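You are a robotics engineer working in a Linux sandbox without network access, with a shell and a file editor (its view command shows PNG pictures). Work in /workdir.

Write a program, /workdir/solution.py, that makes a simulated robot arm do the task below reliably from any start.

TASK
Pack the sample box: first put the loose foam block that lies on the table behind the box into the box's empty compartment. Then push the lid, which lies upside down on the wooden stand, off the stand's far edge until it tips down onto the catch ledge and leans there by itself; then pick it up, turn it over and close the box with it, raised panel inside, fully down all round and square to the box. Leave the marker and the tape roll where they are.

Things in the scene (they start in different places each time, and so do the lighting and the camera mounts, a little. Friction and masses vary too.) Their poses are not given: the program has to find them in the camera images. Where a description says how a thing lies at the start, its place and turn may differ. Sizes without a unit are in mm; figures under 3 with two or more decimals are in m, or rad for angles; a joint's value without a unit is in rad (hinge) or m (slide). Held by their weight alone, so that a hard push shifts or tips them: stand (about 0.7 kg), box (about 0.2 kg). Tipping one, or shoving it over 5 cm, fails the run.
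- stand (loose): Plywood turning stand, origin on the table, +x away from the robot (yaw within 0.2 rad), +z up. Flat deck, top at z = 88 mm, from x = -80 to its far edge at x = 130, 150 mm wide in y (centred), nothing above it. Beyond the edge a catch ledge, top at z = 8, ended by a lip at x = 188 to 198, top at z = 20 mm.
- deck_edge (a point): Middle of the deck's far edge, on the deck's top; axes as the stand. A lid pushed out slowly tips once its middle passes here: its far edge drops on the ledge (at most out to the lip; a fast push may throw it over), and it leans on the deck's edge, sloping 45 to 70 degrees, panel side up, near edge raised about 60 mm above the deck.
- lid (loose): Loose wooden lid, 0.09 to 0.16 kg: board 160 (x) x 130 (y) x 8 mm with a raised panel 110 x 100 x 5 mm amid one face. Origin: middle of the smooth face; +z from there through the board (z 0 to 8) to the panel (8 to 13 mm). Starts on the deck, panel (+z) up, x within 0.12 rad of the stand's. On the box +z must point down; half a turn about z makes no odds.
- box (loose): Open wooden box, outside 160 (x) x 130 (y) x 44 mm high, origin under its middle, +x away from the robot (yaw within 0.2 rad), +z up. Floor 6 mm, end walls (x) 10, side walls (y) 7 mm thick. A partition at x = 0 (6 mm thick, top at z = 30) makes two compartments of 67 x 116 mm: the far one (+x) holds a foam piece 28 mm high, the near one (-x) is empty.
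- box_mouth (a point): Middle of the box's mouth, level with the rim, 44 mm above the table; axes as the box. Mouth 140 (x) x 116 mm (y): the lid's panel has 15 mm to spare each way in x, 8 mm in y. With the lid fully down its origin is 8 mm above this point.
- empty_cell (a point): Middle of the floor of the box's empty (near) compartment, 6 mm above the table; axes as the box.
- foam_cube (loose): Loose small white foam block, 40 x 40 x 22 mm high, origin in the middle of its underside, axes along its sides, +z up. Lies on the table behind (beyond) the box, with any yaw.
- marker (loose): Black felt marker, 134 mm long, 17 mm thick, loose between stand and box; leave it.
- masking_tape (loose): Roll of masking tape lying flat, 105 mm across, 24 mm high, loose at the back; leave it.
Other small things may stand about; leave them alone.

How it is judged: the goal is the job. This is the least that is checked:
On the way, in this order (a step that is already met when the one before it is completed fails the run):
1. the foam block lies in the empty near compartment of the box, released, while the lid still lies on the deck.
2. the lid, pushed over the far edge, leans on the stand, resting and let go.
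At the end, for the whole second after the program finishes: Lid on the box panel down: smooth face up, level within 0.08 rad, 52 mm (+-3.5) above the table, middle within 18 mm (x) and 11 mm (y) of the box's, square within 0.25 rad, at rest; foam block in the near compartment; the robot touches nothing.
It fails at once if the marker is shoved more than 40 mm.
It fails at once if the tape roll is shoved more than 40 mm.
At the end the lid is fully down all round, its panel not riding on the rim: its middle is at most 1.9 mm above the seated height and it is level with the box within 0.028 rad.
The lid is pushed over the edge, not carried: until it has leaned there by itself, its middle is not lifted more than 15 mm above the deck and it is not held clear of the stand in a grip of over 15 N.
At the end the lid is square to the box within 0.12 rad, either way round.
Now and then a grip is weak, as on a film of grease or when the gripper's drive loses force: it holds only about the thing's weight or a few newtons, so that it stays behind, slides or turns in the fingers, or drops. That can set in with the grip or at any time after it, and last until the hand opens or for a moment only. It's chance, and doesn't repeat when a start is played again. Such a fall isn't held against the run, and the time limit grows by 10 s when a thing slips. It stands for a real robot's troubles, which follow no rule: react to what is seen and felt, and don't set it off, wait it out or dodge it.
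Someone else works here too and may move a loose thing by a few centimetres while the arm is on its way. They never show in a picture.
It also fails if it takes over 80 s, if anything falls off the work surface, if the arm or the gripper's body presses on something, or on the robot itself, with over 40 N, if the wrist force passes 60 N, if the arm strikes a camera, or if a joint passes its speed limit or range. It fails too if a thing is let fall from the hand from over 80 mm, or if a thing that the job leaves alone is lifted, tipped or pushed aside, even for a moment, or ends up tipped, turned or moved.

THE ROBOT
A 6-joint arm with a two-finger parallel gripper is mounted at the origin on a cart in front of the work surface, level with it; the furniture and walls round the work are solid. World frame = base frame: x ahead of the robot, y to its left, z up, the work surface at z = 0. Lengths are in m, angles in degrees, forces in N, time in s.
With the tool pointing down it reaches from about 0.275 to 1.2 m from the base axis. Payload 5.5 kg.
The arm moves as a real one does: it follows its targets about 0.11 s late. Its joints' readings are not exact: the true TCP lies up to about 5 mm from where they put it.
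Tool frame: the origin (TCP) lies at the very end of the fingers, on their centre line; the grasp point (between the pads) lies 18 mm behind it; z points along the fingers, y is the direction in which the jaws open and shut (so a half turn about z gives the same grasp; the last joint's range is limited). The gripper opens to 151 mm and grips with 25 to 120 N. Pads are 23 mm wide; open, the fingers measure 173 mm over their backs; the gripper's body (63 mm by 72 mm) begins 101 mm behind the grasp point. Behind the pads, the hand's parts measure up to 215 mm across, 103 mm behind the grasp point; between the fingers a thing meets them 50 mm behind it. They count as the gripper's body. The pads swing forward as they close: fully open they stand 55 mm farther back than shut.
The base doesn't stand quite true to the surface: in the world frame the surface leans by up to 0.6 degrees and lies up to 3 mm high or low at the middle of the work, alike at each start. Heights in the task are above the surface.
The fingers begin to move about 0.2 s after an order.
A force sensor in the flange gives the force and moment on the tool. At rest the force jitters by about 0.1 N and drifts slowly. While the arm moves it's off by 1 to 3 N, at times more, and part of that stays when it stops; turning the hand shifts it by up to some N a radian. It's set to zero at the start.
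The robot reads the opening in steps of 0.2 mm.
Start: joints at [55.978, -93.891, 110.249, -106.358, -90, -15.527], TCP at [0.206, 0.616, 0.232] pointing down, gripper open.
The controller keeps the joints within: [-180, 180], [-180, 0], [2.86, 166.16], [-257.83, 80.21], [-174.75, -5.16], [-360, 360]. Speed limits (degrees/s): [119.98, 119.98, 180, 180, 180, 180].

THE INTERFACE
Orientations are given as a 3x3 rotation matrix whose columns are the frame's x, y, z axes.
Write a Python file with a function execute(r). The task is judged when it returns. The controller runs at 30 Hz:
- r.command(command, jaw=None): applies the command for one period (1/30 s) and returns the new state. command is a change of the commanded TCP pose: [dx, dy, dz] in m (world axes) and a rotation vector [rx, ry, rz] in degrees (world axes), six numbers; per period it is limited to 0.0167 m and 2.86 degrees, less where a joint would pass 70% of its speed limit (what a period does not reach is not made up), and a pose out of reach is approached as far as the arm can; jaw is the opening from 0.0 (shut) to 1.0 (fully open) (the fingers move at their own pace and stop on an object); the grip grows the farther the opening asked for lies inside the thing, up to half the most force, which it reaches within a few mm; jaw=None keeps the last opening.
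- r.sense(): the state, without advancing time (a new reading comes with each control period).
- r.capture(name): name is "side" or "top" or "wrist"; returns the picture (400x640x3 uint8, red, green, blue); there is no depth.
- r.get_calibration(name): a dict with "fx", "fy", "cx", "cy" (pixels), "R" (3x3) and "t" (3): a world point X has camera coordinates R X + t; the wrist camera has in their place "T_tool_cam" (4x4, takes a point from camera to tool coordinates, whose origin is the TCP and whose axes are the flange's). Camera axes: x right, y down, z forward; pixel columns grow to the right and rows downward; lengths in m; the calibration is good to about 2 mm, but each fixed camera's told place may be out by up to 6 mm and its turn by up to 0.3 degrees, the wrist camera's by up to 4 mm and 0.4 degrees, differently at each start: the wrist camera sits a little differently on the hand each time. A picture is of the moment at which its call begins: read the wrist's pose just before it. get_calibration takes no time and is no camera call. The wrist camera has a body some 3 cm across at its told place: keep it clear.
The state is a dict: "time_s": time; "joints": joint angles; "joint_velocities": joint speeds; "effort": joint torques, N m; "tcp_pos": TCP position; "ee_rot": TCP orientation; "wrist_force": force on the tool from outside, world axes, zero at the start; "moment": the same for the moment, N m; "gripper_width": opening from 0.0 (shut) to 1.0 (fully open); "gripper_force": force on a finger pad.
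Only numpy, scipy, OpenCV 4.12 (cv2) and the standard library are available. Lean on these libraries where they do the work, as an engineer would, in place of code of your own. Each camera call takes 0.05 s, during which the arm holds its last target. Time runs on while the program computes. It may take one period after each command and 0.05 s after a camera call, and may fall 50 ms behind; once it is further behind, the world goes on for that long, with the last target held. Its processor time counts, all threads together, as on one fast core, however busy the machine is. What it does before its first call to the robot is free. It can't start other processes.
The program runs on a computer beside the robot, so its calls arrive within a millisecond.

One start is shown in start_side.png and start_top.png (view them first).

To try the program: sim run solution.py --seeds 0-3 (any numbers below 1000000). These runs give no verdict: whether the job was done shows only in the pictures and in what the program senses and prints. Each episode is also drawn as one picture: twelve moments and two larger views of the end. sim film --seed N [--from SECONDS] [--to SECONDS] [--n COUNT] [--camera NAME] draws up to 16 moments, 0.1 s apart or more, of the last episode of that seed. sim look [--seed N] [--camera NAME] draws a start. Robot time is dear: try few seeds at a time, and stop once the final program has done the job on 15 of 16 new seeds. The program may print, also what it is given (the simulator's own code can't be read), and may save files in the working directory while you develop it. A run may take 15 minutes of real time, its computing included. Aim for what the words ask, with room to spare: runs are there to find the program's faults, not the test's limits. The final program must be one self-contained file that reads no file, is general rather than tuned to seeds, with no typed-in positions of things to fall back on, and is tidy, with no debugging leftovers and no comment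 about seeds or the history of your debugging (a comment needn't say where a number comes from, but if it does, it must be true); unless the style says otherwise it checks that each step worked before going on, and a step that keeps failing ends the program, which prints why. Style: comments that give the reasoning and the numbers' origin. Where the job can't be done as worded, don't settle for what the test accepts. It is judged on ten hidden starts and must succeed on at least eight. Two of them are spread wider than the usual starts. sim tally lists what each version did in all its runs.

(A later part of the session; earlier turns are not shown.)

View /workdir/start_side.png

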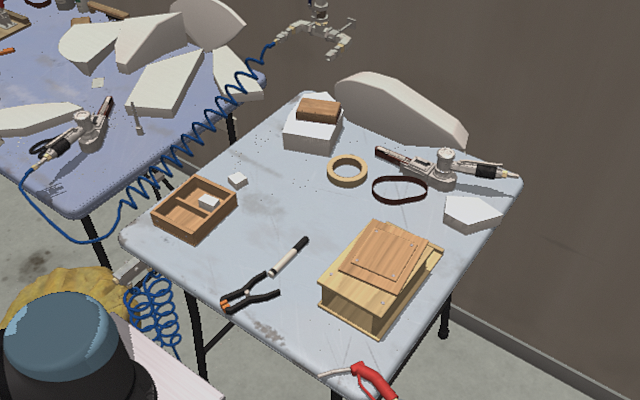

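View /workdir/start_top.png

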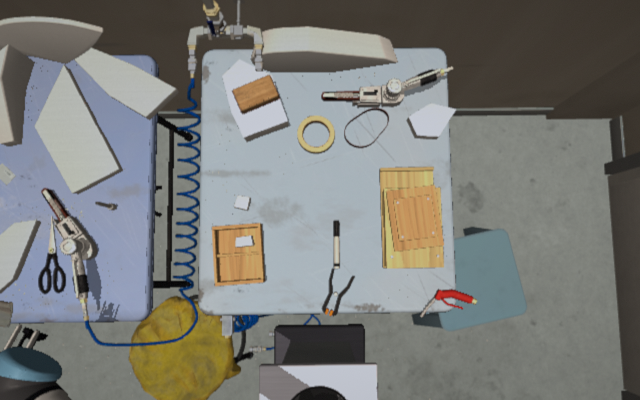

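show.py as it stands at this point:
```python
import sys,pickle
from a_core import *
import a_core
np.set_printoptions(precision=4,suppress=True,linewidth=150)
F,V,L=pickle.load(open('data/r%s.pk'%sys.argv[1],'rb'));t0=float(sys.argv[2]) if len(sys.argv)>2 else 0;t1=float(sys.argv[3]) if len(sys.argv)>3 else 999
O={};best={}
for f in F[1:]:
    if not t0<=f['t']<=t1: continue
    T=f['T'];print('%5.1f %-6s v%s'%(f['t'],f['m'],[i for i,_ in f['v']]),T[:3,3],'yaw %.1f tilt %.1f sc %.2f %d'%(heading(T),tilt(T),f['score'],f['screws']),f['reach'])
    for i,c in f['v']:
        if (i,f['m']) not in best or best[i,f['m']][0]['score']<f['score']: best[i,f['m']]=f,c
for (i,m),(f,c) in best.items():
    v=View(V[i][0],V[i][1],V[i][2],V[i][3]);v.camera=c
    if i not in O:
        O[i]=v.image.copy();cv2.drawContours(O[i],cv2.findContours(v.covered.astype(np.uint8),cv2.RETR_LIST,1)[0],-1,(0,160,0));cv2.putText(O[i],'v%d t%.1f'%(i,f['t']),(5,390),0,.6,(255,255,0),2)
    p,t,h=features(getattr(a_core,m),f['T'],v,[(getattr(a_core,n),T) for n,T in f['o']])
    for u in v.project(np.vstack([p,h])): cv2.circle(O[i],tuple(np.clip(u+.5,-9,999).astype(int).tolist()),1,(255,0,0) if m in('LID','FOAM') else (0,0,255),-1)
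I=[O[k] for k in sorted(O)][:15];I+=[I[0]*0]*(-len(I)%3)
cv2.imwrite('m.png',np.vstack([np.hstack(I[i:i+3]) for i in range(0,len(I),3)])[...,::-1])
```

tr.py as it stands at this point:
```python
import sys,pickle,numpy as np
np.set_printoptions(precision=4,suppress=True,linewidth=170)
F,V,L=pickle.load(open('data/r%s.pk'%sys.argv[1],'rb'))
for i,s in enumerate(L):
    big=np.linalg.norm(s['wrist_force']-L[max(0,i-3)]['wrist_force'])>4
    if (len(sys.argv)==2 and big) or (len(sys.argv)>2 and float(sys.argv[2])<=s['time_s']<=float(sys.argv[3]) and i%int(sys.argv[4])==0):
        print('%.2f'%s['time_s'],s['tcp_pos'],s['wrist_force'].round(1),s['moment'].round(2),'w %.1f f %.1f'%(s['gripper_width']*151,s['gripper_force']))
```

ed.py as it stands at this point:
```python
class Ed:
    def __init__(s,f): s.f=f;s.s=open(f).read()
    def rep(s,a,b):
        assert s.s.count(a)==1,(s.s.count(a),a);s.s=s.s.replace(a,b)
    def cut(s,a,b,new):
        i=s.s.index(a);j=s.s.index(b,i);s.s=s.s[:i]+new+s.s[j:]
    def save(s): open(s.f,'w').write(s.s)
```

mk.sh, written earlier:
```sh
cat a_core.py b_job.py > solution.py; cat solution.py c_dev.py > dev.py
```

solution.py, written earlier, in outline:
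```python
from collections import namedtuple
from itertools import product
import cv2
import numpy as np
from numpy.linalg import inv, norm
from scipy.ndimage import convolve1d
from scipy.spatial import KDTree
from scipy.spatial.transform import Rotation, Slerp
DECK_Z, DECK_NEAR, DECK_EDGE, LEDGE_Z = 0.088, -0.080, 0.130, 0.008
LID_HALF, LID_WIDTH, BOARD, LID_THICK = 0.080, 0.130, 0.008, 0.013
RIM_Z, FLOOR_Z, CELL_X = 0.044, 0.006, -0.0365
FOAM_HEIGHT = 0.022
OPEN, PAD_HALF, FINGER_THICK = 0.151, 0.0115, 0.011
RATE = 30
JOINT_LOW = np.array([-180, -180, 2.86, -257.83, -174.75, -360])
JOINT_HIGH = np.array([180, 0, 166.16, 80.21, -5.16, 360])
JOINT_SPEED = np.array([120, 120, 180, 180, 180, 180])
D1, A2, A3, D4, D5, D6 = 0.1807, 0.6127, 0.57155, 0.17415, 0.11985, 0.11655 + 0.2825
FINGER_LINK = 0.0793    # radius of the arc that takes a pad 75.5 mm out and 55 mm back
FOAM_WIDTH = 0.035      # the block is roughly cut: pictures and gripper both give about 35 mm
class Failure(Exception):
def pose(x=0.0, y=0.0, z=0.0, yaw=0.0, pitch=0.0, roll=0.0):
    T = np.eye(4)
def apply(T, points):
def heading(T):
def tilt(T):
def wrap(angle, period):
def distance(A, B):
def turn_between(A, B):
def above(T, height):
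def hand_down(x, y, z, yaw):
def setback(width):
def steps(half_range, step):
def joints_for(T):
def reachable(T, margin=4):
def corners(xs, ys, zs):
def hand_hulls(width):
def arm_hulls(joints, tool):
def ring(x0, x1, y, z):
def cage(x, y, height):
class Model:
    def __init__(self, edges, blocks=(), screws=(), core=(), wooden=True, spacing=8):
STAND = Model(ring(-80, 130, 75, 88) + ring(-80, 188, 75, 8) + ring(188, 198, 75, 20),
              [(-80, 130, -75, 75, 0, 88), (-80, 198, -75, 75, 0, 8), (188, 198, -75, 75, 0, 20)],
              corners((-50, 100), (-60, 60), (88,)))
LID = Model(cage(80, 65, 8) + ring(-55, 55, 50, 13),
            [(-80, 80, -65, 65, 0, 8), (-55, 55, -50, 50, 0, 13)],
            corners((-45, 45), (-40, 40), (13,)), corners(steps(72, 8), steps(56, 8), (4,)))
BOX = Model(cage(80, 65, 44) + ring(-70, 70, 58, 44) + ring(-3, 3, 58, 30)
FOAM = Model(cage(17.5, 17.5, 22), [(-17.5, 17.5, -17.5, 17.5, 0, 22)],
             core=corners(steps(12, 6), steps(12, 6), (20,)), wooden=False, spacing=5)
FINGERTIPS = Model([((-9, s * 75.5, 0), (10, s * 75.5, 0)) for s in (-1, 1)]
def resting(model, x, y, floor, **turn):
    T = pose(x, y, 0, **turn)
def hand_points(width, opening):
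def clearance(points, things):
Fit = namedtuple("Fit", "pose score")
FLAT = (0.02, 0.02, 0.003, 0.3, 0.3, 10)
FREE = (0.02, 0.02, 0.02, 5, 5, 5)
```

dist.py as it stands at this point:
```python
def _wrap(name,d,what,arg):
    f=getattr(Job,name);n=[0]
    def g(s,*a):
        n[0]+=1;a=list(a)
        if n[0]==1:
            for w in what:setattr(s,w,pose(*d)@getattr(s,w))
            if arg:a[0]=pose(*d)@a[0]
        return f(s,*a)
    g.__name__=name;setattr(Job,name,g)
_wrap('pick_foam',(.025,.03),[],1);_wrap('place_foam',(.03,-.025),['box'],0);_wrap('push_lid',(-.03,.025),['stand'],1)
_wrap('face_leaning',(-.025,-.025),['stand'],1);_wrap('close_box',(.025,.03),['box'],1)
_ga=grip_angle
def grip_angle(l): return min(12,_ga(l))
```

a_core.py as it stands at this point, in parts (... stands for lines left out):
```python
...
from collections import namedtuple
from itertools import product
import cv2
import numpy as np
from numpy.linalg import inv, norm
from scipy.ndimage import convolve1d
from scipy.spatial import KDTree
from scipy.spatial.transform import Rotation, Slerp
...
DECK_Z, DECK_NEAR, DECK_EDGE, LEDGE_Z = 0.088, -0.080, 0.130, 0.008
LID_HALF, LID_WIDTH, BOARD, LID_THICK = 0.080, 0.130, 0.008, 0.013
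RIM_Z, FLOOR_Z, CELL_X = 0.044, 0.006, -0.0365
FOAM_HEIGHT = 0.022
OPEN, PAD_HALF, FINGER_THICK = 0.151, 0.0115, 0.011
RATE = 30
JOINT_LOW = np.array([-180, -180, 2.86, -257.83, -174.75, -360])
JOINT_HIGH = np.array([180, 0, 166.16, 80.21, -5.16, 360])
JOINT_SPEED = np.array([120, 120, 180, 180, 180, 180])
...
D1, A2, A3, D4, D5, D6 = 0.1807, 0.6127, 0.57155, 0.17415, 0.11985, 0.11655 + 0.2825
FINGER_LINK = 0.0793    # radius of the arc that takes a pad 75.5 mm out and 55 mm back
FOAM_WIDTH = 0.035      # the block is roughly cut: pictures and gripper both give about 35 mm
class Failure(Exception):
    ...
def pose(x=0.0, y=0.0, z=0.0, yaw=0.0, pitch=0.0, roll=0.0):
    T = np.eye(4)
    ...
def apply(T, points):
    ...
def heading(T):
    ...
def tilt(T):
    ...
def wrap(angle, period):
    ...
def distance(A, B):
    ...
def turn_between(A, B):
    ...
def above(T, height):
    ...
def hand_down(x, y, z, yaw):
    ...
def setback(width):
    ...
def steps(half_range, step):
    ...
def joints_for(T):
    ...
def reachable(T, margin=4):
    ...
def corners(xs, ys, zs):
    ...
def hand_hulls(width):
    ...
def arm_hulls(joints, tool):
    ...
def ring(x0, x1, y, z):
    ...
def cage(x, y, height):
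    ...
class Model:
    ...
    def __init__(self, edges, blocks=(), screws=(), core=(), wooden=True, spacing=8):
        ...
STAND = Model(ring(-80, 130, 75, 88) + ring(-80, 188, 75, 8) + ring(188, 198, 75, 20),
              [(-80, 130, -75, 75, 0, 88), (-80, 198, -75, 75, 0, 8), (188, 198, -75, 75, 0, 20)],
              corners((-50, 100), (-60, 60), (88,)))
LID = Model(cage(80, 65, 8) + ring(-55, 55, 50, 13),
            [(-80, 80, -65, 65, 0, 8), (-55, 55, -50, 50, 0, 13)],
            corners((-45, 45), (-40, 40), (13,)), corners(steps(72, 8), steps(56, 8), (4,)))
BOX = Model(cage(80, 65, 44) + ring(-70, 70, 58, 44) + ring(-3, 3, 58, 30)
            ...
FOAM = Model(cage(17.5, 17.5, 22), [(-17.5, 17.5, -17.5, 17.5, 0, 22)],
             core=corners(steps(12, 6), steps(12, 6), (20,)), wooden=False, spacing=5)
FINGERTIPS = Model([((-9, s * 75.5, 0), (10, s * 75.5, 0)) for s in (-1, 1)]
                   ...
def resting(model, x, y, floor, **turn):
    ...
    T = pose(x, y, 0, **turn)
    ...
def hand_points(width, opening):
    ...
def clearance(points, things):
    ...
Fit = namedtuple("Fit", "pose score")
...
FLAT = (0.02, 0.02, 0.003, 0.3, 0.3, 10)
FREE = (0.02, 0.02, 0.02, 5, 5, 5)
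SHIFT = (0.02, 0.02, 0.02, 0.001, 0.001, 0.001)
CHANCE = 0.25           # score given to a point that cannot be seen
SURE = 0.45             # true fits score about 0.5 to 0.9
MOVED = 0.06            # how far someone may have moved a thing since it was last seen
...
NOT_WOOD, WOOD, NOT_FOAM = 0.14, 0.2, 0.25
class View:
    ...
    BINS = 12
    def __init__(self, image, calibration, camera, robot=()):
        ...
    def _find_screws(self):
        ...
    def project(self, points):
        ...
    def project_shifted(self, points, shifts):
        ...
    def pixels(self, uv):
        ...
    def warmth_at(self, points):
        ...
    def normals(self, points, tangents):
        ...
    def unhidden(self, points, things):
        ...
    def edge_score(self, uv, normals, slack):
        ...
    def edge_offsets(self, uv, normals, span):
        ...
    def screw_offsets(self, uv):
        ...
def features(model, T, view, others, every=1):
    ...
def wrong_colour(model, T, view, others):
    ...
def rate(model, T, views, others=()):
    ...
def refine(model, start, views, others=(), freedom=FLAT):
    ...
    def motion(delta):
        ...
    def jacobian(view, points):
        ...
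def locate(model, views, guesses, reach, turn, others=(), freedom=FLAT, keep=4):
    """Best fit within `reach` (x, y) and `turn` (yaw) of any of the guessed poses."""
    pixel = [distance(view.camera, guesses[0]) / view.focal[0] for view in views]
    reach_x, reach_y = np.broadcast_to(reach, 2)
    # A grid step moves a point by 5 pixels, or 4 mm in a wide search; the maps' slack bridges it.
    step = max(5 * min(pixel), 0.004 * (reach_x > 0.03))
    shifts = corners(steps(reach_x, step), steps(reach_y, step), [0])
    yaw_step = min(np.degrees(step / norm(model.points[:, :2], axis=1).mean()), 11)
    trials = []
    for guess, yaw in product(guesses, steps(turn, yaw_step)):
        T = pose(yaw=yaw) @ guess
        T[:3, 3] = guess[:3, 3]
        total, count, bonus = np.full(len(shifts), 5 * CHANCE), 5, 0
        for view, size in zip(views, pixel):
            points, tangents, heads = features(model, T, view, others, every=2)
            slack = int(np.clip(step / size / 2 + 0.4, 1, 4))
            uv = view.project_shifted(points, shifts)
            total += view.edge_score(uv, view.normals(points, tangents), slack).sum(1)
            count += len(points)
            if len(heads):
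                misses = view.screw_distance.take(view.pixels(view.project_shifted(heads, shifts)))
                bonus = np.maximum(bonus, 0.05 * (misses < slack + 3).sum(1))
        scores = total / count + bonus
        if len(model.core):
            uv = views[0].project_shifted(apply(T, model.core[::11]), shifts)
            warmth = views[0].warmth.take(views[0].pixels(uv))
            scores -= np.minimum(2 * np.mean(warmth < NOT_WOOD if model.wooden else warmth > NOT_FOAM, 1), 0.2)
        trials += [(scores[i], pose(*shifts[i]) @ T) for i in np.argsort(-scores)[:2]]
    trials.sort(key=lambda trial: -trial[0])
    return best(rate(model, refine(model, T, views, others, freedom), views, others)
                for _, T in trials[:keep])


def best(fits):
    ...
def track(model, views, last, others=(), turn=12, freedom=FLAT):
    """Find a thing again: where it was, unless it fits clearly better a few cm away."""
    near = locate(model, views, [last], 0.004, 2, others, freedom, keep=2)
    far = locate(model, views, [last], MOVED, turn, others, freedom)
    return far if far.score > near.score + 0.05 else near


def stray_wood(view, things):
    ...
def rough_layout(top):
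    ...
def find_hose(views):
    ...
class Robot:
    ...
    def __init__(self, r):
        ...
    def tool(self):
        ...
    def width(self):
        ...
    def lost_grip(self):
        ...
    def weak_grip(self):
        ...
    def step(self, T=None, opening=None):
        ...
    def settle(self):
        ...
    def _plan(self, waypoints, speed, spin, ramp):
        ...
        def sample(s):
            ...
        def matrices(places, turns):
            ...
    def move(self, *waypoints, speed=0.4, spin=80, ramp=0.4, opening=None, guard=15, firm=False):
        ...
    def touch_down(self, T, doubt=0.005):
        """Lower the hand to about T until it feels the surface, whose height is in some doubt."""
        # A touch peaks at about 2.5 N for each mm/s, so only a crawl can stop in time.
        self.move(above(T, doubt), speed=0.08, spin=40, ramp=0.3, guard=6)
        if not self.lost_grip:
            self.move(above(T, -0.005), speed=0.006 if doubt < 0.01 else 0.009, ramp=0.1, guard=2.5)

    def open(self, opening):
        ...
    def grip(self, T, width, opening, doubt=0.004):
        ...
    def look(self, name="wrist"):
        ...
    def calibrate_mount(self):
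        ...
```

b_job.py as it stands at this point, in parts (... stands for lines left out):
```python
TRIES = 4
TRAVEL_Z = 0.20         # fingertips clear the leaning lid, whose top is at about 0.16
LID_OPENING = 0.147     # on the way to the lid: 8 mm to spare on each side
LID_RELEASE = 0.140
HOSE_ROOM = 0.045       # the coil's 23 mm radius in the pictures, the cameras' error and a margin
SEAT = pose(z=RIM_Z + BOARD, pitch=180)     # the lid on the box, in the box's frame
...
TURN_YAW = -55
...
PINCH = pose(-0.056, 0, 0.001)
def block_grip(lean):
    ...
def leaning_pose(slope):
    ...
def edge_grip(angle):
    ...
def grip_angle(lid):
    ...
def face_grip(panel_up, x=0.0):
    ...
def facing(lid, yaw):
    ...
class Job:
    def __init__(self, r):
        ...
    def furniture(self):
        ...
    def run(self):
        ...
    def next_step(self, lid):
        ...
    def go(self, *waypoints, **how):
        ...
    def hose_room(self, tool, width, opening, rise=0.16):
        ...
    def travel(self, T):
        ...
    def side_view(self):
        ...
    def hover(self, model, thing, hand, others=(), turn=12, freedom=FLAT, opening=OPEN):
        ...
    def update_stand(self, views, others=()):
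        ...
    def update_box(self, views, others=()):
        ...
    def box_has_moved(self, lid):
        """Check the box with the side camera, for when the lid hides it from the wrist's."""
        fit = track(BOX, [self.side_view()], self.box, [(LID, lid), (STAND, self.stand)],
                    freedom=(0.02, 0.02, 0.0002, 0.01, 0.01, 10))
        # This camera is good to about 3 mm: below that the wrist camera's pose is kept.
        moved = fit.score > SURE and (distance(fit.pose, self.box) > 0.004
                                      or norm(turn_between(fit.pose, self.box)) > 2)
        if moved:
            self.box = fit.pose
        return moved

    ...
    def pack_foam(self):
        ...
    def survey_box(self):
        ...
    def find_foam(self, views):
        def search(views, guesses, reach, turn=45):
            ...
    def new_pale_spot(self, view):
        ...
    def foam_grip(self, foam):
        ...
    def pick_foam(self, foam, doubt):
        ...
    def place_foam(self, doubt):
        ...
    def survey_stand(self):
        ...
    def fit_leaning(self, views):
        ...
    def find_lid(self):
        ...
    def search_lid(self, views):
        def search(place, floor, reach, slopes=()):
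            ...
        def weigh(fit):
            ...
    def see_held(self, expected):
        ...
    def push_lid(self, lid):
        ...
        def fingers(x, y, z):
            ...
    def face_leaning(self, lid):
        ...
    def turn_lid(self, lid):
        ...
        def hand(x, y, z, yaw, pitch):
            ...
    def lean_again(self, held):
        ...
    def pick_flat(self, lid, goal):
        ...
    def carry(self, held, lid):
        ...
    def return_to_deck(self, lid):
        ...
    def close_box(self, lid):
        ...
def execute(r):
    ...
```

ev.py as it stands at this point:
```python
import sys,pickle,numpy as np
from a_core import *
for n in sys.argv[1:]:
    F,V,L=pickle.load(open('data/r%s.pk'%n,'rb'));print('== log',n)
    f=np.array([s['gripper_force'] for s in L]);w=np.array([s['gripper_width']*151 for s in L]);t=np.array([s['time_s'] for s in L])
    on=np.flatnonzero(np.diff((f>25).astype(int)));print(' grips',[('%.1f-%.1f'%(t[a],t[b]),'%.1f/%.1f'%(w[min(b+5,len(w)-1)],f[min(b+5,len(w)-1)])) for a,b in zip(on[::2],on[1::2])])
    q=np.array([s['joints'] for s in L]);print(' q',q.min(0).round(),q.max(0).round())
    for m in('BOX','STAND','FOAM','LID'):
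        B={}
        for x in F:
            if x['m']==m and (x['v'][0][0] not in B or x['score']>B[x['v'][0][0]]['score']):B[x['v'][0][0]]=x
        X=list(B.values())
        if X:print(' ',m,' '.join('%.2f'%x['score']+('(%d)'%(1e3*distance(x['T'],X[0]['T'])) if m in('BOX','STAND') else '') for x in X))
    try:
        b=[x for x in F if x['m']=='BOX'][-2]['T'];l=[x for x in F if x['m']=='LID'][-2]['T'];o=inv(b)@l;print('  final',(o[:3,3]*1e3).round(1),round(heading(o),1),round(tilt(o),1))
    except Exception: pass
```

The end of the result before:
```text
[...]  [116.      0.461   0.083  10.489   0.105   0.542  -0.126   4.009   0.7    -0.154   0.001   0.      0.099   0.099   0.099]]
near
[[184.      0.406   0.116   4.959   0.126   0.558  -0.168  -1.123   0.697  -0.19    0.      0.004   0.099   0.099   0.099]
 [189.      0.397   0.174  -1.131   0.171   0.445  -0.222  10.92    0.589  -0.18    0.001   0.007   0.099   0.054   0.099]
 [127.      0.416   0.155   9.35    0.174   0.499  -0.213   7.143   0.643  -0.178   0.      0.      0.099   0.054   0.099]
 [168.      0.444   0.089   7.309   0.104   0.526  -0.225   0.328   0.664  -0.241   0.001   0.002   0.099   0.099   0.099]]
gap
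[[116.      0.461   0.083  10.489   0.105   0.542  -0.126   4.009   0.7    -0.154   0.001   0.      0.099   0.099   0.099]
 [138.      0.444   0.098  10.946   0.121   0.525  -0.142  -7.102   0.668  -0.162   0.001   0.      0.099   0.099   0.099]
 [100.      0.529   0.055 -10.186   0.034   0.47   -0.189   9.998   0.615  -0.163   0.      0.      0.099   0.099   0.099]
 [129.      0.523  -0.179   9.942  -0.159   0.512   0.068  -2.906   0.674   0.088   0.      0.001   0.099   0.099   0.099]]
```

```bash
cd /workdir; sed -i "s/(.025,.03),\[\],1/(.025,-.03),[],1/; s/_wrap('close_box',(.025,.03)/_wrap('close_box',(.025,-.03)/; /_ga/d" dist.py; cat dev.py dist.py > f_d.py; sim run f_d.py --seeds 18; sim run dev.py --seeds 158,141,107,184; python3 ev.py 21 22 23 24 25
```

```text
seed 18: ran (56.93 s, 1.7 s of it while the program computed)
  peaks (forces smoothed over 0.04 s; joint_speed as a share of its limit): {'wrist_N': 12.77, 'joint_speed': 0.6}
  printed:
    2.6 s: pack_foam
    19.6 s: push_lid
    32.1 s: turn_lid
    43.4 s: close_box
    The box is packed and closed.
    log 21 t 55.5583
seed 18 drawn, picture: /workdir/pics/film_30_18.png
1 run
seed 158: ran (55.73 s, 1.33 s of it while the program computed)
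  peaks (forces smoothed over 0.04 s; joint_speed as a share of its limit): {'wrist_N': 11.11, 'joint_speed': 0.6}
  printed:
    2.6 s: pack_foam
    19.4 s: push_lid
    29.3 s: turn_lid
    39.9 s: close_box
    The box is packed and closed.
    log 25 t 54.35
seed 141: ran (49.68 s, 1.33 s of it while the program computed)
  peaks (forces smoothed over 0.04 s; joint_speed as a share of its limit): {'wrist_N': 11.72, 'joint_speed': 0.6}
  printed:
    2.5 s: pack_foam
    16.1 s: push_lid
    26.9 s: turn_lid
    38.1 s: close_box
    The box is packed and closed.
    log 24 t 48.2833
seed 107: ran (52.37 s, 1.65 s of it while the program computed)
  peaks (forces smoothed over 0.04 s; joint_speed as a share of its limit): {'wrist_N': 16.19, 'joint_speed': 0.6}
  printed:
    3.3 s: pack_foam
    15.9 s: push_lid
    27.1 s: turn_lid
    37.7 s: close_box
    The box is packed and closed.
    log 23 t 51.0083
seed 184: ran (49.08 s, 1.3 s of it while the program computed)
  peaks (forces smoothed over 0.04 s; joint_speed as a share of its limit): {'wrist_N': 23.72, 'joint_speed': 0.56}
  printed:
    3.2 s: pack_foam
    16.1 s: push_lid
    27.0 s: turn_lid
    37.9 s: close_box
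    The box is packed and closed.
    log 22 t 47.7833
seed 107 drawn, picture: /workdir/pics/film_34_107.png
seed 141 drawn, picture: /workdir/pics/film_34_141.png
seed 158 drawn, picture: /workdir/pics/film_34_158.png
seed 184 drawn, picture: /workdir/pics/film_34_184.png
4 run
== log 21
 grips [('9.1-15.7', '50.9/0.0'), ('34.7-41.7', '148.5/0.0'), ('47.4-54.4', '140.1/0.0')]
 q [ -79. -110.   85. -206.  -93. -235.] [ 56. -53. 159. -57. -36. -16.]
  BOX 0.81(0) 0.72(7) 0.70(4) 0.76(7) 0.71(6) 0.72(7) 0.68(6) 0.58(6) 0.69(7)
  STAND 0.74(0) 0.84(11) 0.81(10) 0.76(10) 0.73(9)
  FOAM 0.73 0.66 0.69 0.57 0.67
  LID 0.71 0.70 0.77 0.70 0.69 0.58 0.55 0.66 0.67 0.66 0.65 0.66 0.75
  final [ 1.   0.2 51.3] 0.0 179.9
== log 22
 grips [('7.3-12.6', '50.9/0.0'), ('29.6-36.2', '148.5/0.0'), ('41.2-46.6', '140.1/0.0')]
 q [ -37. -127.  109. -194.  -94. -232.] [ 56. -69. 163. -64. -70. -16.]
  BOX 0.77(0) 0.79(12) 0.79(10) 0.80(13) 0.79(12) 0.76(13) 0.74(12)
  STAND 0.67(0) 0.87(10) 0.79(10) 0.84(10) 0.84(10)
  FOAM 0.68 0.61 0.60 0.70
  LID 0.86 0.85 0.72 0.73 0.77 0.72 0.70 0.67 0.72 0.75
  final [-0.7 -0.1 50.7] -0.3 179.9
== log 23
 grips [('7.3-12.2', '50.9/0.0'), ('29.7-35.9', '148.5/0.0'), ('41.0-49.9', '140.1/0.0')]
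 q [ -47. -120.  101. -233.  -96. -240.] [ 56. -61. 160. -65. -63. -16.]
  BOX 0.77(0) 0.79(4) 0.82(5) 0.81(3) 0.80(4) 0.72(4) 0.73(4) 0.72(4) 0.73(3) 0.76(4)
  STAND 0.79(0) 0.90(3) 0.82(2) 0.82(3) 0.83(3)
  FOAM 0.71 0.56 0.60 0.66
  LID 0.87 0.83 0.71 0.71 0.74 0.72 0.70 0.70 0.73 0.70 0.73 0.69 0.75
  final [-1.2 -0.1 52.7] -0.2 179.7
== log 24
 grips [('7.3-12.6', '50.9/0.0'), ('29.4-36.4', '148.5/0.0'), ('41.9-47.1', '140.1/0.0')]
 q [ -51. -110.   90. -214.  -90. -209.] [ 56. -58. 163. -56. -55. -16.]
  BOX 0.71(0) 0.76(8) 0.78(8) 0.77(7) 0.78(8) 0.70(8) 0.71(9)
  STAND 0.74(0) 0.86(5) 0.77(4) 0.81(7) 0.81(6)
  FOAM 0.71 0.63 0.60 0.69
  LID 0.88 0.88 0.64 0.63 0.58 0.57 0.72 0.55 0.64 0.76
  final [-0.1 -1.4 49.5] 0.0 179.8
== log 25
 grips [('8.9-9.1', '36.7/1.0'), ('10.3-15.6', '50.9/0.0'), ('31.9-38.2', '148.3/0.0'), ('43.6-43.9', '129.9/6.7'), ('48.1-53.1', '140.1/0.0')]
 q [ -73. -107.   85. -192.  -96. -267.] [ 56. -54. 157. -60. -36. -16.]
  BOX 0.76(0) 0.76(12) 0.73(9) 0.79(10) 0.78(11) 0.66(12) 0.67(13)
  STAND 0.75(0) 0.85(6) 0.81(5) 0.82(8)
  FOAM 0.72 0.68 0.55 0.72
  LID 0.77 0.80 0.73 0.70 0.65 0.61 0.62 0.63 0.62 0.73
  final [-1.1 -0.6 50.8] -0.4 179.9
```

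```bash
cd /workdir; python3 show.py 23 43 60; cp m.png m2.png; python3 tr.py 22 | head -20; python3 tr.py 25 43.9 49 12; python3 show.py 25 2 60 >/dev/null
```

View /workdir/m2.png

View /workdir/pics/film_34_158.png

```text
 44.0 LID    v[23] [ 0.0007 -0.0078  0.0001] yaw 87.2 tilt 90.0 sc 0.73 0 0.002
 44.0 LID    v[23] [ 0.0007 -0.0081  0.0001] yaw 88.8 tilt 90.0 sc 0.73 0 0.02
 44.1 BOX    v[24] [ 0.5056 -0.2276  0.0017] yaw 16.6 tilt 0.3 sc 0.69 0 0.004
 44.1 BOX    v[24] [ 0.5038 -0.2334  0.0017] yaw 11.8 tilt 0.3 sc 0.72 0 0.06
 44.8 LID    v[25] [ 0.0008 -0.0078  0.    ] yaw 88.8 tilt 90.0 sc 0.70 0 0.002
 44.9 LID    v[25] [ 0.0008 -0.0078  0.    ] yaw 88.8 tilt 90.0 sc 0.70 0 0.02
 44.9 BOX    v[26] [ 0.4959 -0.2281  0.0017] yaw 21.4 tilt 0.3 sc 0.63 0 0.004
 44.9 BOX    v[26] [ 0.5039 -0.2338  0.0017] yaw 11.5 tilt 0.3 sc 0.73 0 0.06
 45.6 LID    v[27] [ 0.0007 -0.008   0.    ] yaw 89.0 tilt 90.0 sc 0.73 0 0.002
 45.7 LID    v[27] [ 0.0007 -0.008   0.    ] yaw 89.0 tilt 90.0 sc 0.73 0 0.02
 45.7 BOX    v[28] [ 0.5059 -0.2263  0.0017] yaw 17.6 tilt 0.3 sc 0.67 0 0.004
 45.7 BOX    v[28] [ 0.5038 -0.2335  0.0017] yaw 11.8 tilt 0.3 sc 0.72 0 0.06
 46.4 LID    v[29] [ 0.0008 -0.0078 -0.    ] yaw 89.2 tilt 90.0 sc 0.69 0 0.002
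 46.5 LID    v[29] [ 0.0008 -0.0078 -0.    ] yaw 89.2 tilt 90.0 sc 0.69 0 0.02
 46.6 BOX    v[30] [ 0.5039 -0.234   0.0017] yaw 11.4 tilt 0.3 sc 0.73 0 0.004
 46.6 BOX    v[30] [ 0.5039 -0.2328  0.0017] yaw 12.5 tilt 0.3 sc 0.73 0 0.06
 50.9 LID    v[31] [ 0.5036 -0.2342  0.0544] yaw 11.3 tilt 179.6 sc 0.75 0 0.004
 50.9 LID    v[31] [ 0.5036 -0.2342  0.0544] yaw 11.3 tilt 179.6 sc 0.75 0 0.06
 51.0 BOX    v[32] [ 0.5049 -0.234   0.0017] yaw 11.5 tilt 0.3 sc 0.76 0 0.004
 51.0 BOX    v[32] [ 0.5049 -0.234   0.0017] yaw 11.5 tilt 0.3 sc 0.76 0 0.06
2.64 [ 0.5641 -0.11    0.2396] [-4.  -1.4 -0.3] [-0.23 -0.18  0.03] w 150.9 f 0.0
12.29 [ 0.5169 -0.1681  0.0096] [-12.9   2.8  16.9] [1.65 2.65 0.09] w 34.3 f 63.0
12.32 [ 0.517  -0.1681  0.0095] [-18.1   6.   28.6] [3.04 4.82 0.09] w 34.3 f 64.3
12.36 [ 0.517  -0.1681  0.0096] [-12.1   3.3  15.6] [1.83 2.36 0.07] w 34.3 f 62.9
12.39 [ 0.517  -0.1681  0.0098] [-6.  -0.4  0.5] [ 0.09 -0.06  0.04] w 34.3 f 61.2
12.43 [ 0.517  -0.1681  0.0099] [-5.9 -0.5  0.3] [ 0.   -0.07  0.04] w 34.3 f 61.2
12.46 [ 0.517  -0.1681  0.01  ] [-5.9 -0.3  0.1] [-0.   -0.07  0.05] w 34.3 f 61.2
16.76 [0.4414 0.1286 0.2009] [-5.3 -2.3 -0.4] [-0.   -0.11  0.03] w 150.9 f 0.0
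20.29 [0.3641 0.1171 0.0782] [-7.  -1.1  4.3] [-0.15  0.24  0.01] w 80.1 f 2.1
20.32 [0.3641 0.1171 0.0781] [-11.8   0.   11.4] [-0.06  2.15 -0.2 ] w 80.1 f 5.6
20.36 [0.3641 0.1171 0.0782] [-10.5   0.2   7.5] [ 0.19  1.6  -0.15] w 80.1 f 3.6
20.39 [0.3641 0.1171 0.0783] [-6.1 -0.7  0.4] [-0.   -0.06  0.05] w 80.1 f 0.0
20.43 [0.3641 0.1171 0.0784] [-6.  -0.7  0.5] [-0.01 -0.09  0.05] w 80.1 f 0.0
20.46 [0.3641 0.1171 0.0785] [-6.  -0.8  0.5] [-0.   -0.09  0.04] w 80.1 f 0.0
38.46 [0.444  0.1166 0.1146] [-3.1  0.8 -2.7] [-0.05 -0.07 -0.01] w 150.9 f 0.0
41.31 [0.4458 0.1155 0.0639] [-4.8  1.8  2.9] [ 0.08  0.65 -0.06] w 127.7 f 96.8
46.27 [ 0.5538 -0.1695  0.0166] [-7.4  0.9  4.7] [ 0.1   0.54 -0.02] w 127.5 f 99.8
46.30 [ 0.5539 -0.1696  0.0166] [-10.    2.4   9.4] [ 0.37  1.53 -0.11] w 127.5 f 100.1
46.33 [ 0.5539 -0.1696  0.0166] [-8.   1.8  5.6] [ 0.56  0.77 -0.07] w 127.5 f 99.8
46.37 [ 0.5538 -0.1695  0.0167] [-5.5 -0.9 -0.6] [-0.08 -0.15  0.03] w 127.5 f 99.4
44.17 [ 0.4926 -0.2069  0.0649] [-0.4 -0.3  0.5] [-0.04  0.15 -0.01] w 129.9 f 6.0
44.58 [ 0.4926 -0.2069  0.0645] [-0.1 -0.5  0.1] [-0.01  0.03 -0.01] w 138.1 f 0.0
44.98 [ 0.5053 -0.2234  0.0738] [-1.2  1.3 -0.1] [ 0.08  0.08 -0.01] w 150.9 f 0.0
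45.52 [ 0.529  -0.2545  0.0913] [-0.3 -0.2  0.1] [-0.03  0.01 -0.02] w 150.9 f 0.0
45.92 [ 0.5174 -0.2394  0.0859] [ 0.2 -1.3 -0.8] [-0.01  0.03 -0.01] w 146.9 f 0.0
46.32 [ 0.4954 -0.2108  0.0733] [-0.8 -0.5  0.8] [ 0.1   0.09 -0.01] w 146.9 f 0.0
46.72 [ 0.4923 -0.2068  0.0496] [ 0.3 -0.7  0.3] [-0.02  0.03  0.  ] w 146.9 f 0.0
47.12 [ 0.4924 -0.207   0.0473] [ 0.1 -0.4  0.3] [-0.02  0.01 -0.01] w 146.9 f 0.0
47.52 [ 0.4923 -0.2069  0.0456] [-0.  -0.7 -1. ] [-0.01  0.04 -0.03] w 146.9 f 0.0
47.92 [ 0.4924 -0.207   0.0587] [-0.1 -0.4  0.4] [ 0.02  0.03 -0.01] w 135.7 f 0.0
48.32 [ 0.4925 -0.2071  0.0645] [-0.9 -0.3  1.5] [ 0.1   0.11 -0.03] w 127.7 f 97.7
48.72 [ 0.4921 -0.2068  0.0701] [-0.5 -0.8 -1.7] [ 0.06  0.08 -0.01] w 127.7 f 99.6
```

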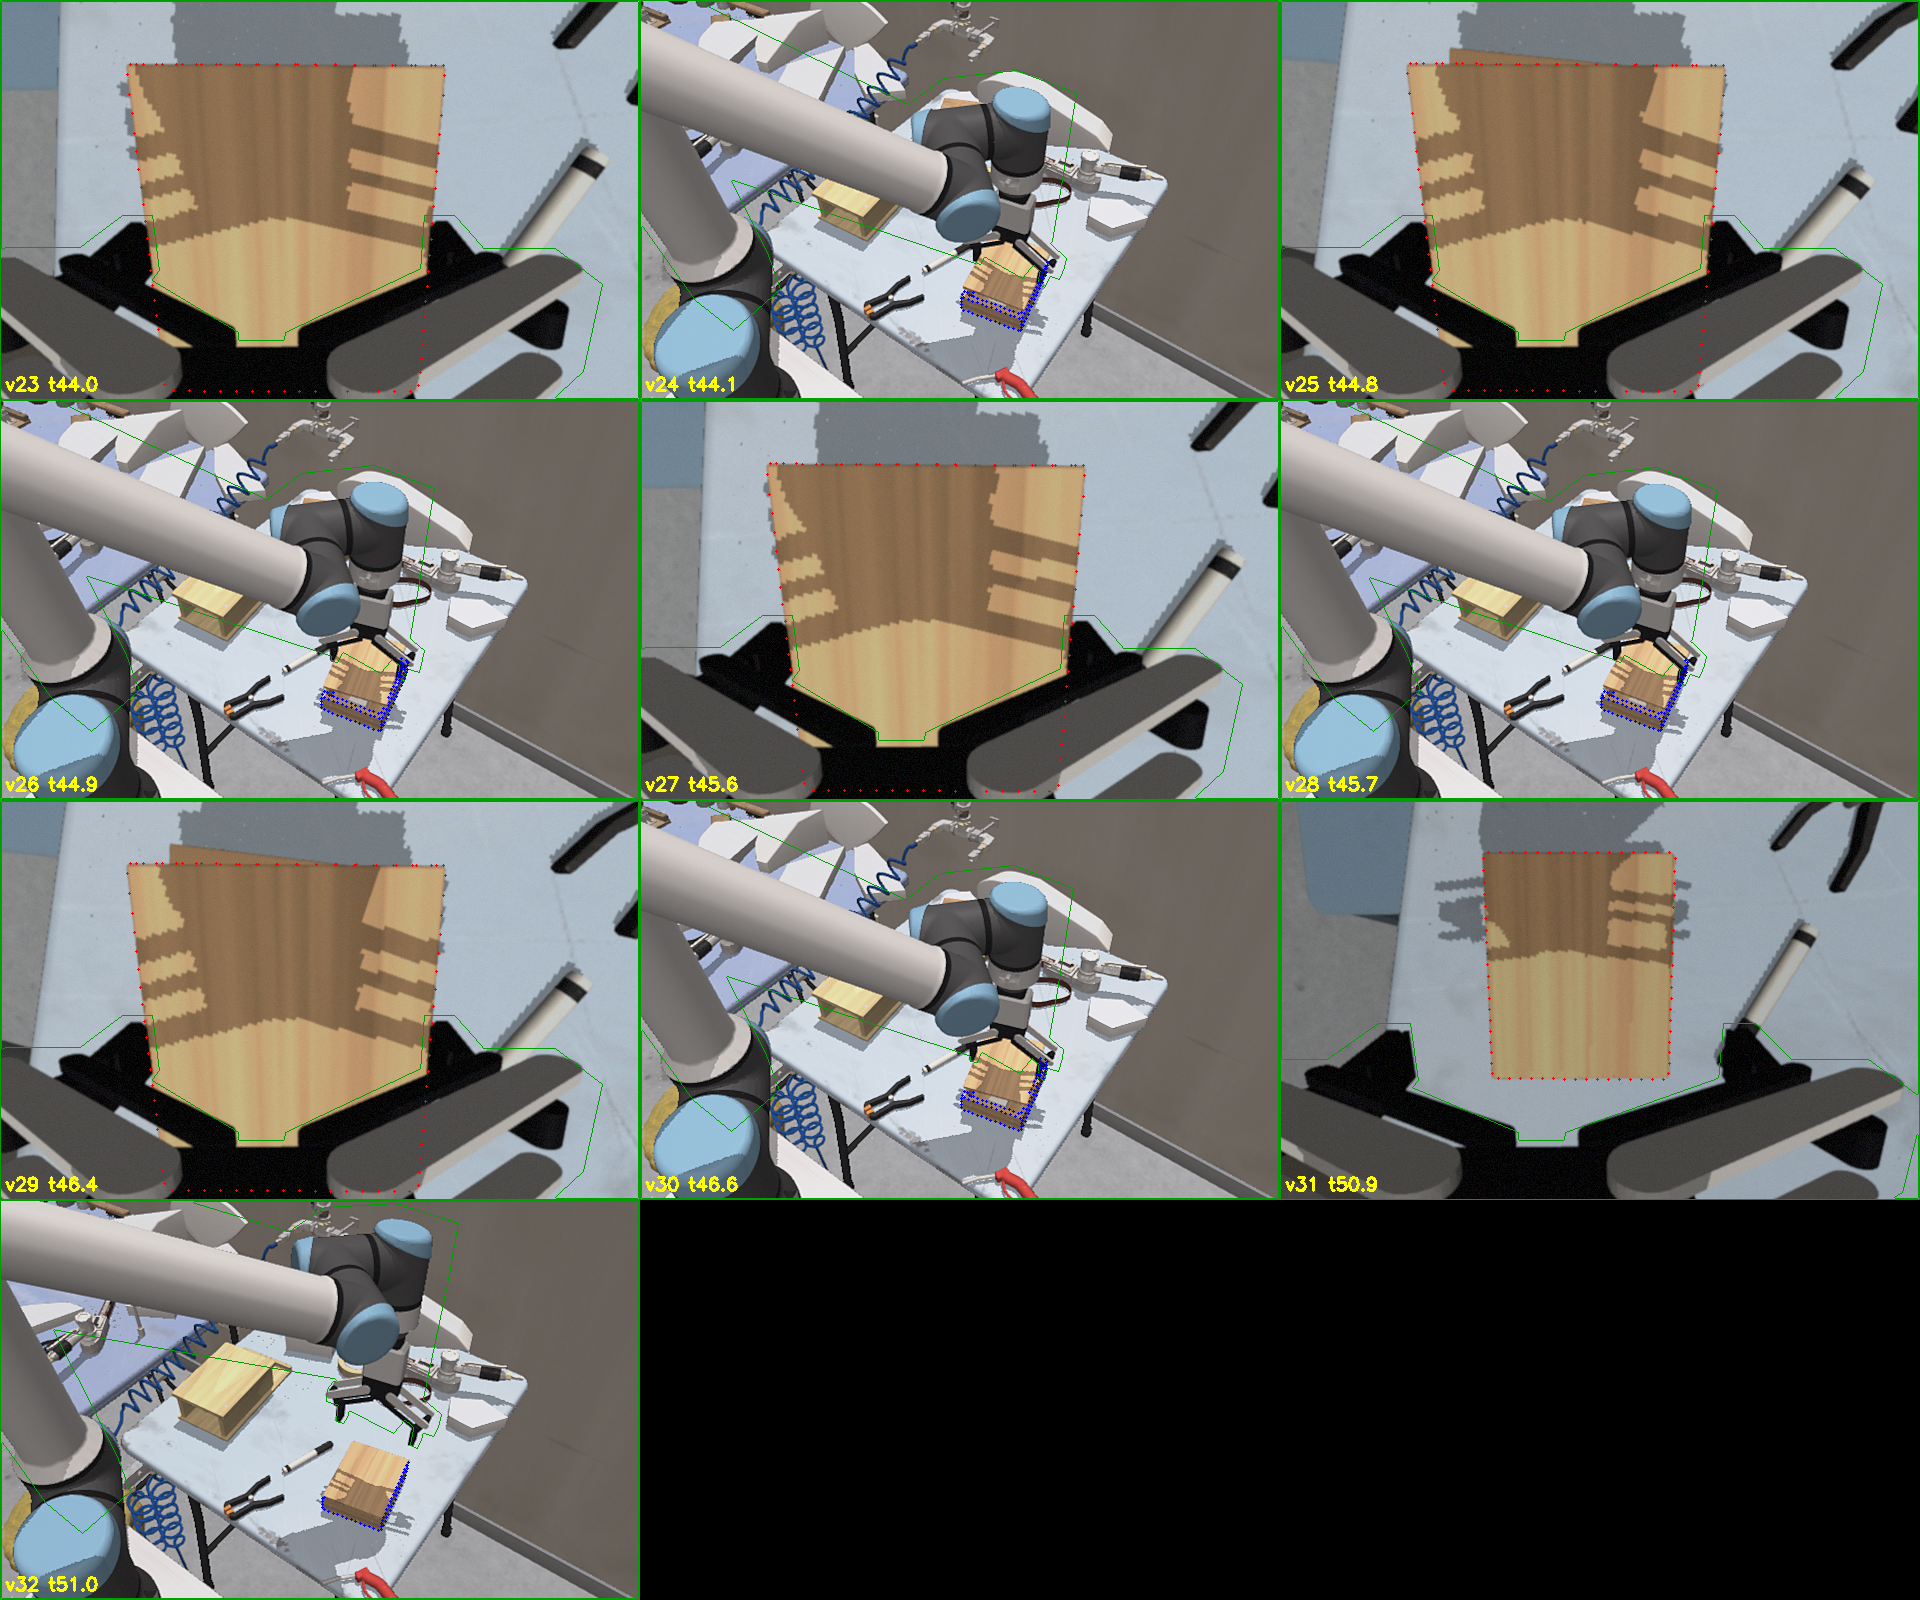

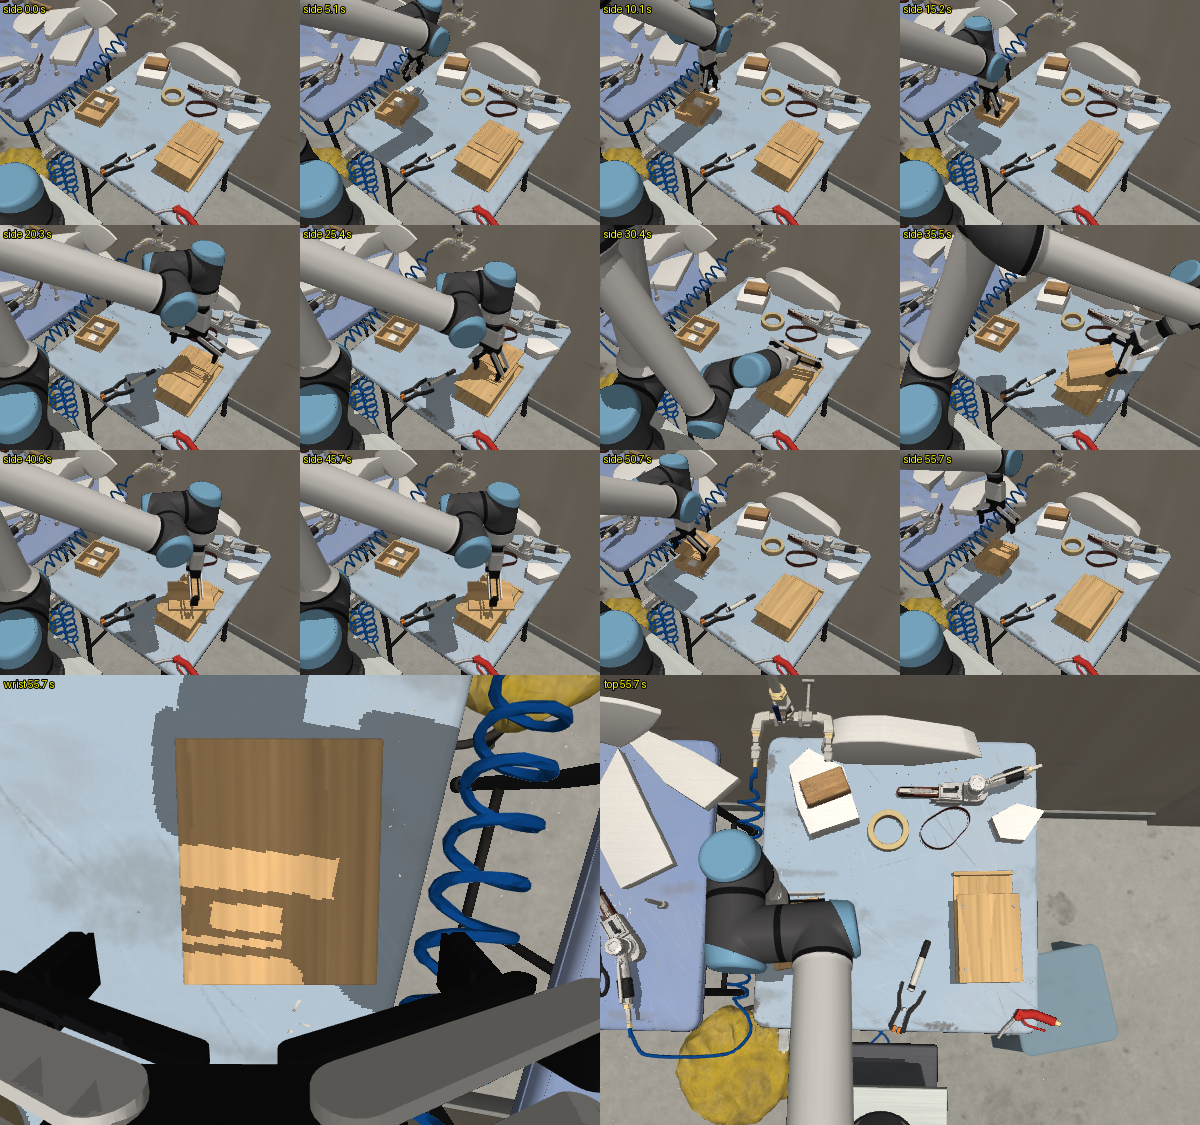

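```bash
cd /workdir; python3 - <<'E'
from ed import Ed
e=Ed('a_core.py')
e.rep('''    near = locate(model, views, [last], 0.004, 2, others, freedom, keep=2)
    far = locate(model, views, [last], MOVED, turn, others, freedom)
    return far if far.score > near.score + 0.05 else near''','''    stayed = rate(model, refine(model, last, views, others, freedom), views, others)
    moved = locate(model, views, [last], MOVED, turn, others, freedom, keep=8)
    return moved if moved.score > stayed.score + 0.04 else stayed''')
e.rep('''    # A grid step moves a point by 5 pixels, or 4 mm in a wide search; the maps' slack bridges it.
    step = max(5 * min(pixel), 0.004 * (reach_x > 0.03))''','''    # A grid step is about 5 pixels, though 4 mm at least in a wide search; the slack bridges it.
    step = np.clip(5 * min(pixel), 0.004 * (reach_x > 0.03), 0.006)''')
e.rep('speed=0.006 if doubt < 0.01 else 0.009','speed=0.006 if doubt < 0.012 else 0.008')
e.save()
e=Ed('b_job.py')
e.cut('        fit = track(BOX, [self.side_view()]','        if moved:','''        views, others = [self.side_view()], [(LID, lid), (STAND, self.stand)]
        fit = track(BOX, views, self.box, others, freedom=(0.02, 0.02, 0.0002, 0.01, 0.01, 10))
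        # This camera is good to about 3 mm: below that the wrist camera's pose is kept.
        apart = distance(fit.pose, self.box) > 0.004 or norm(turn_between(fit.pose, self.box)) > 2
        moved = apart and fit.score > max(SURE, rate(BOX, self.box, views, others).score + 0.05)
''')
e.save()
E
sh mk.sh; cat > v.py <<'E'
from solution import *
import pickle
rng=np.random.default_rng(0)
for n in range(1,26):
    F,V,L=pickle.load(open('data/r%s.pk'%n,'rb'));B=[f for f in F if f['m']=='BOX' and not f['o']][-1]['T'];o=[]
    for f in [[f for f in F if f['m']=='BOX' and len(f['v'])==1 and f['o'] and f['o'][0][0]=='LID'][k] for k in(0,-1)]:
        i,c=f['v'][0];v=View(*V[i][:4]);v.camera=c;J=Job.__new__(Job);J.side_view=lambda:v;J.stand=f['o'][1][1]
        for k in range(5):
            a=rng.uniform(0,6.3);d=rng.uniform(.012,.045)*(k>0);J.box=B@pose(d*np.cos(a),d*np.sin(a),0,rng.uniform(-8,8)*(k>0));m=J.box_has_moved(f['o'][0][1]);E=inv(B)@J.box
            o.append('%2.0f,%2.0f'%(abs(E[0,3])*1e3,abs(E[1,3])*1e3))
        o.append('|')
    print(n,*o,sep='  ')
E
python3 v.py
cat > up.py <<'E'
_t=Job.turn_lid;_n=[0]
_s=Job.survey_stand
def survey_stand(s):
    lid=_s(s);s.has_leaned=True;s.may_lean=False
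    goal=pose(.63,(s.box[1,3]+s.stand[1,3])/2+.03*np.sign(s.box[1,3]),.012,20);h=s.pick_flat(lid,goal);s.carry(h,goal);return s.find_lid()
Job.survey_stand=survey_stand
Job.pack_foam=lambda s:s.survey_box()
E
cat dev.py up.py > f_u.py; sim run f_u.py --seeds 14
```

```text
1   0, 0   1, 0   1, 0   1, 0   1, 0  |   0, 0   1, 0   1, 0   1, 0   1, 0  |
2   0, 0   0, 0   0, 0   0, 0   0, 0  |   0, 0   0, 0   0, 0   0, 0   0, 0  |
3   0, 0   0, 0   0, 0   0, 0   0, 0  |   0, 0   0, 0   0, 0   0, 0   0, 0  |
4   0, 0   0, 1   0, 2   0, 1   0, 1  |   0, 0   0, 0   0, 1   0, 0   0, 1  |
5   0, 0   0, 0   0, 0   0, 0   0, 0  |   0, 0   0, 0   0, 0   0, 0   0, 0  |
6   0, 0   0, 1   0, 1   0, 1   0, 1  |   0, 0   0, 1   0, 1   0, 1   0, 1  |
7   0, 0   0, 0   0, 0   0, 0   0, 0  |   0, 0   0, 0  27, 1   0, 0   0, 0  |
8   0, 0   3, 1   3, 1   3, 1   3, 1  |   0, 0   3, 0   3, 0   3, 0   3, 1  |
9   0, 0   1, 0   0, 1   0, 0   1, 1  |   0, 0   0, 0   0, 0   0, 0   0, 0  |
10   0, 0   0, 1   0, 1   0, 1   0, 1  |   0, 0   0, 1   0, 1   0, 1   0, 1  |
11   0, 0   0, 0   0, 0   1, 1   0, 0  |   0, 0   1, 1   0, 0   1, 1   1, 1  |
12   0, 0   0, 1   0, 1   0, 1   0, 1  |   0, 0   0, 0   0, 1   0, 1   0, 1  |
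13   0, 0   2, 4   1, 3   1, 3   1, 3  |   0, 0   1, 3   1, 2   2, 4   1, 3  |
14   0, 0   1, 2   1, 2   1, 2   5, 3  |   0, 0   2, 2   2, 2   2, 2   2, 2  |
15   0, 0   1, 1   1, 1   1, 1   1, 1  |   0, 0   0, 1   0, 1   0, 1   0, 1  |
16   0, 0   0, 0   0, 1   0, 0   0, 1  |   0, 0   1, 0   0, 0   0, 0   0, 0  |
17   0, 0   0, 1   0, 1   0, 1   0,36  |   0, 0   1, 0   1, 0   1, 0   1, 0  |
18   0, 0   0, 0   0, 0   0, 0   0, 0  |   0, 0   1, 1   1, 1   1, 1   1, 1  |
19   0, 0   0, 0   0, 0   0, 0   0, 0  |   0, 0   0, 1   7, 1   1, 1   0, 1  |
20   0, 0   2, 1   2, 1   2, 1   2, 1  |   0, 0   2, 1   2, 1   2, 1   2, 1  |
21   0, 0   0, 1   0, 1   0, 1   0, 1  |   0, 0   0, 2   0, 1   0, 1   0, 2  |
22   0, 0   0, 0   0, 0   0, 0   0, 0  |   0, 0   1, 0   1, 0   1, 0   1, 0  |
23   0, 0   0, 1   0, 1   0, 1   0, 1  |   0, 0   1, 3   1, 0   2, 2   1, 0  |
24   0, 0   0, 0   0, 0   0, 1   0, 0  |   0, 0   1, 1   1, 1   1, 1   1, 1  |
25   0, 0   0, 0   0, 2   0, 0   0, 0  |   0, 0   1, 0   1, 1   1, 0   1, 1  |
seed 14: ran (12.02 s, 0.35 s of it while the program computed)
  peaks (forces smoothed over 0.04 s; joint_speed as a share of its limit): {'wrist_N': 37.08, 'joint_speed': 0.6}
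  printed:
    Stopped: the carried lid ran into something.
    log 26 t 10.7167
seed 14 drawn, picture: /workdir/pics/film_35_14.png
1 run
```

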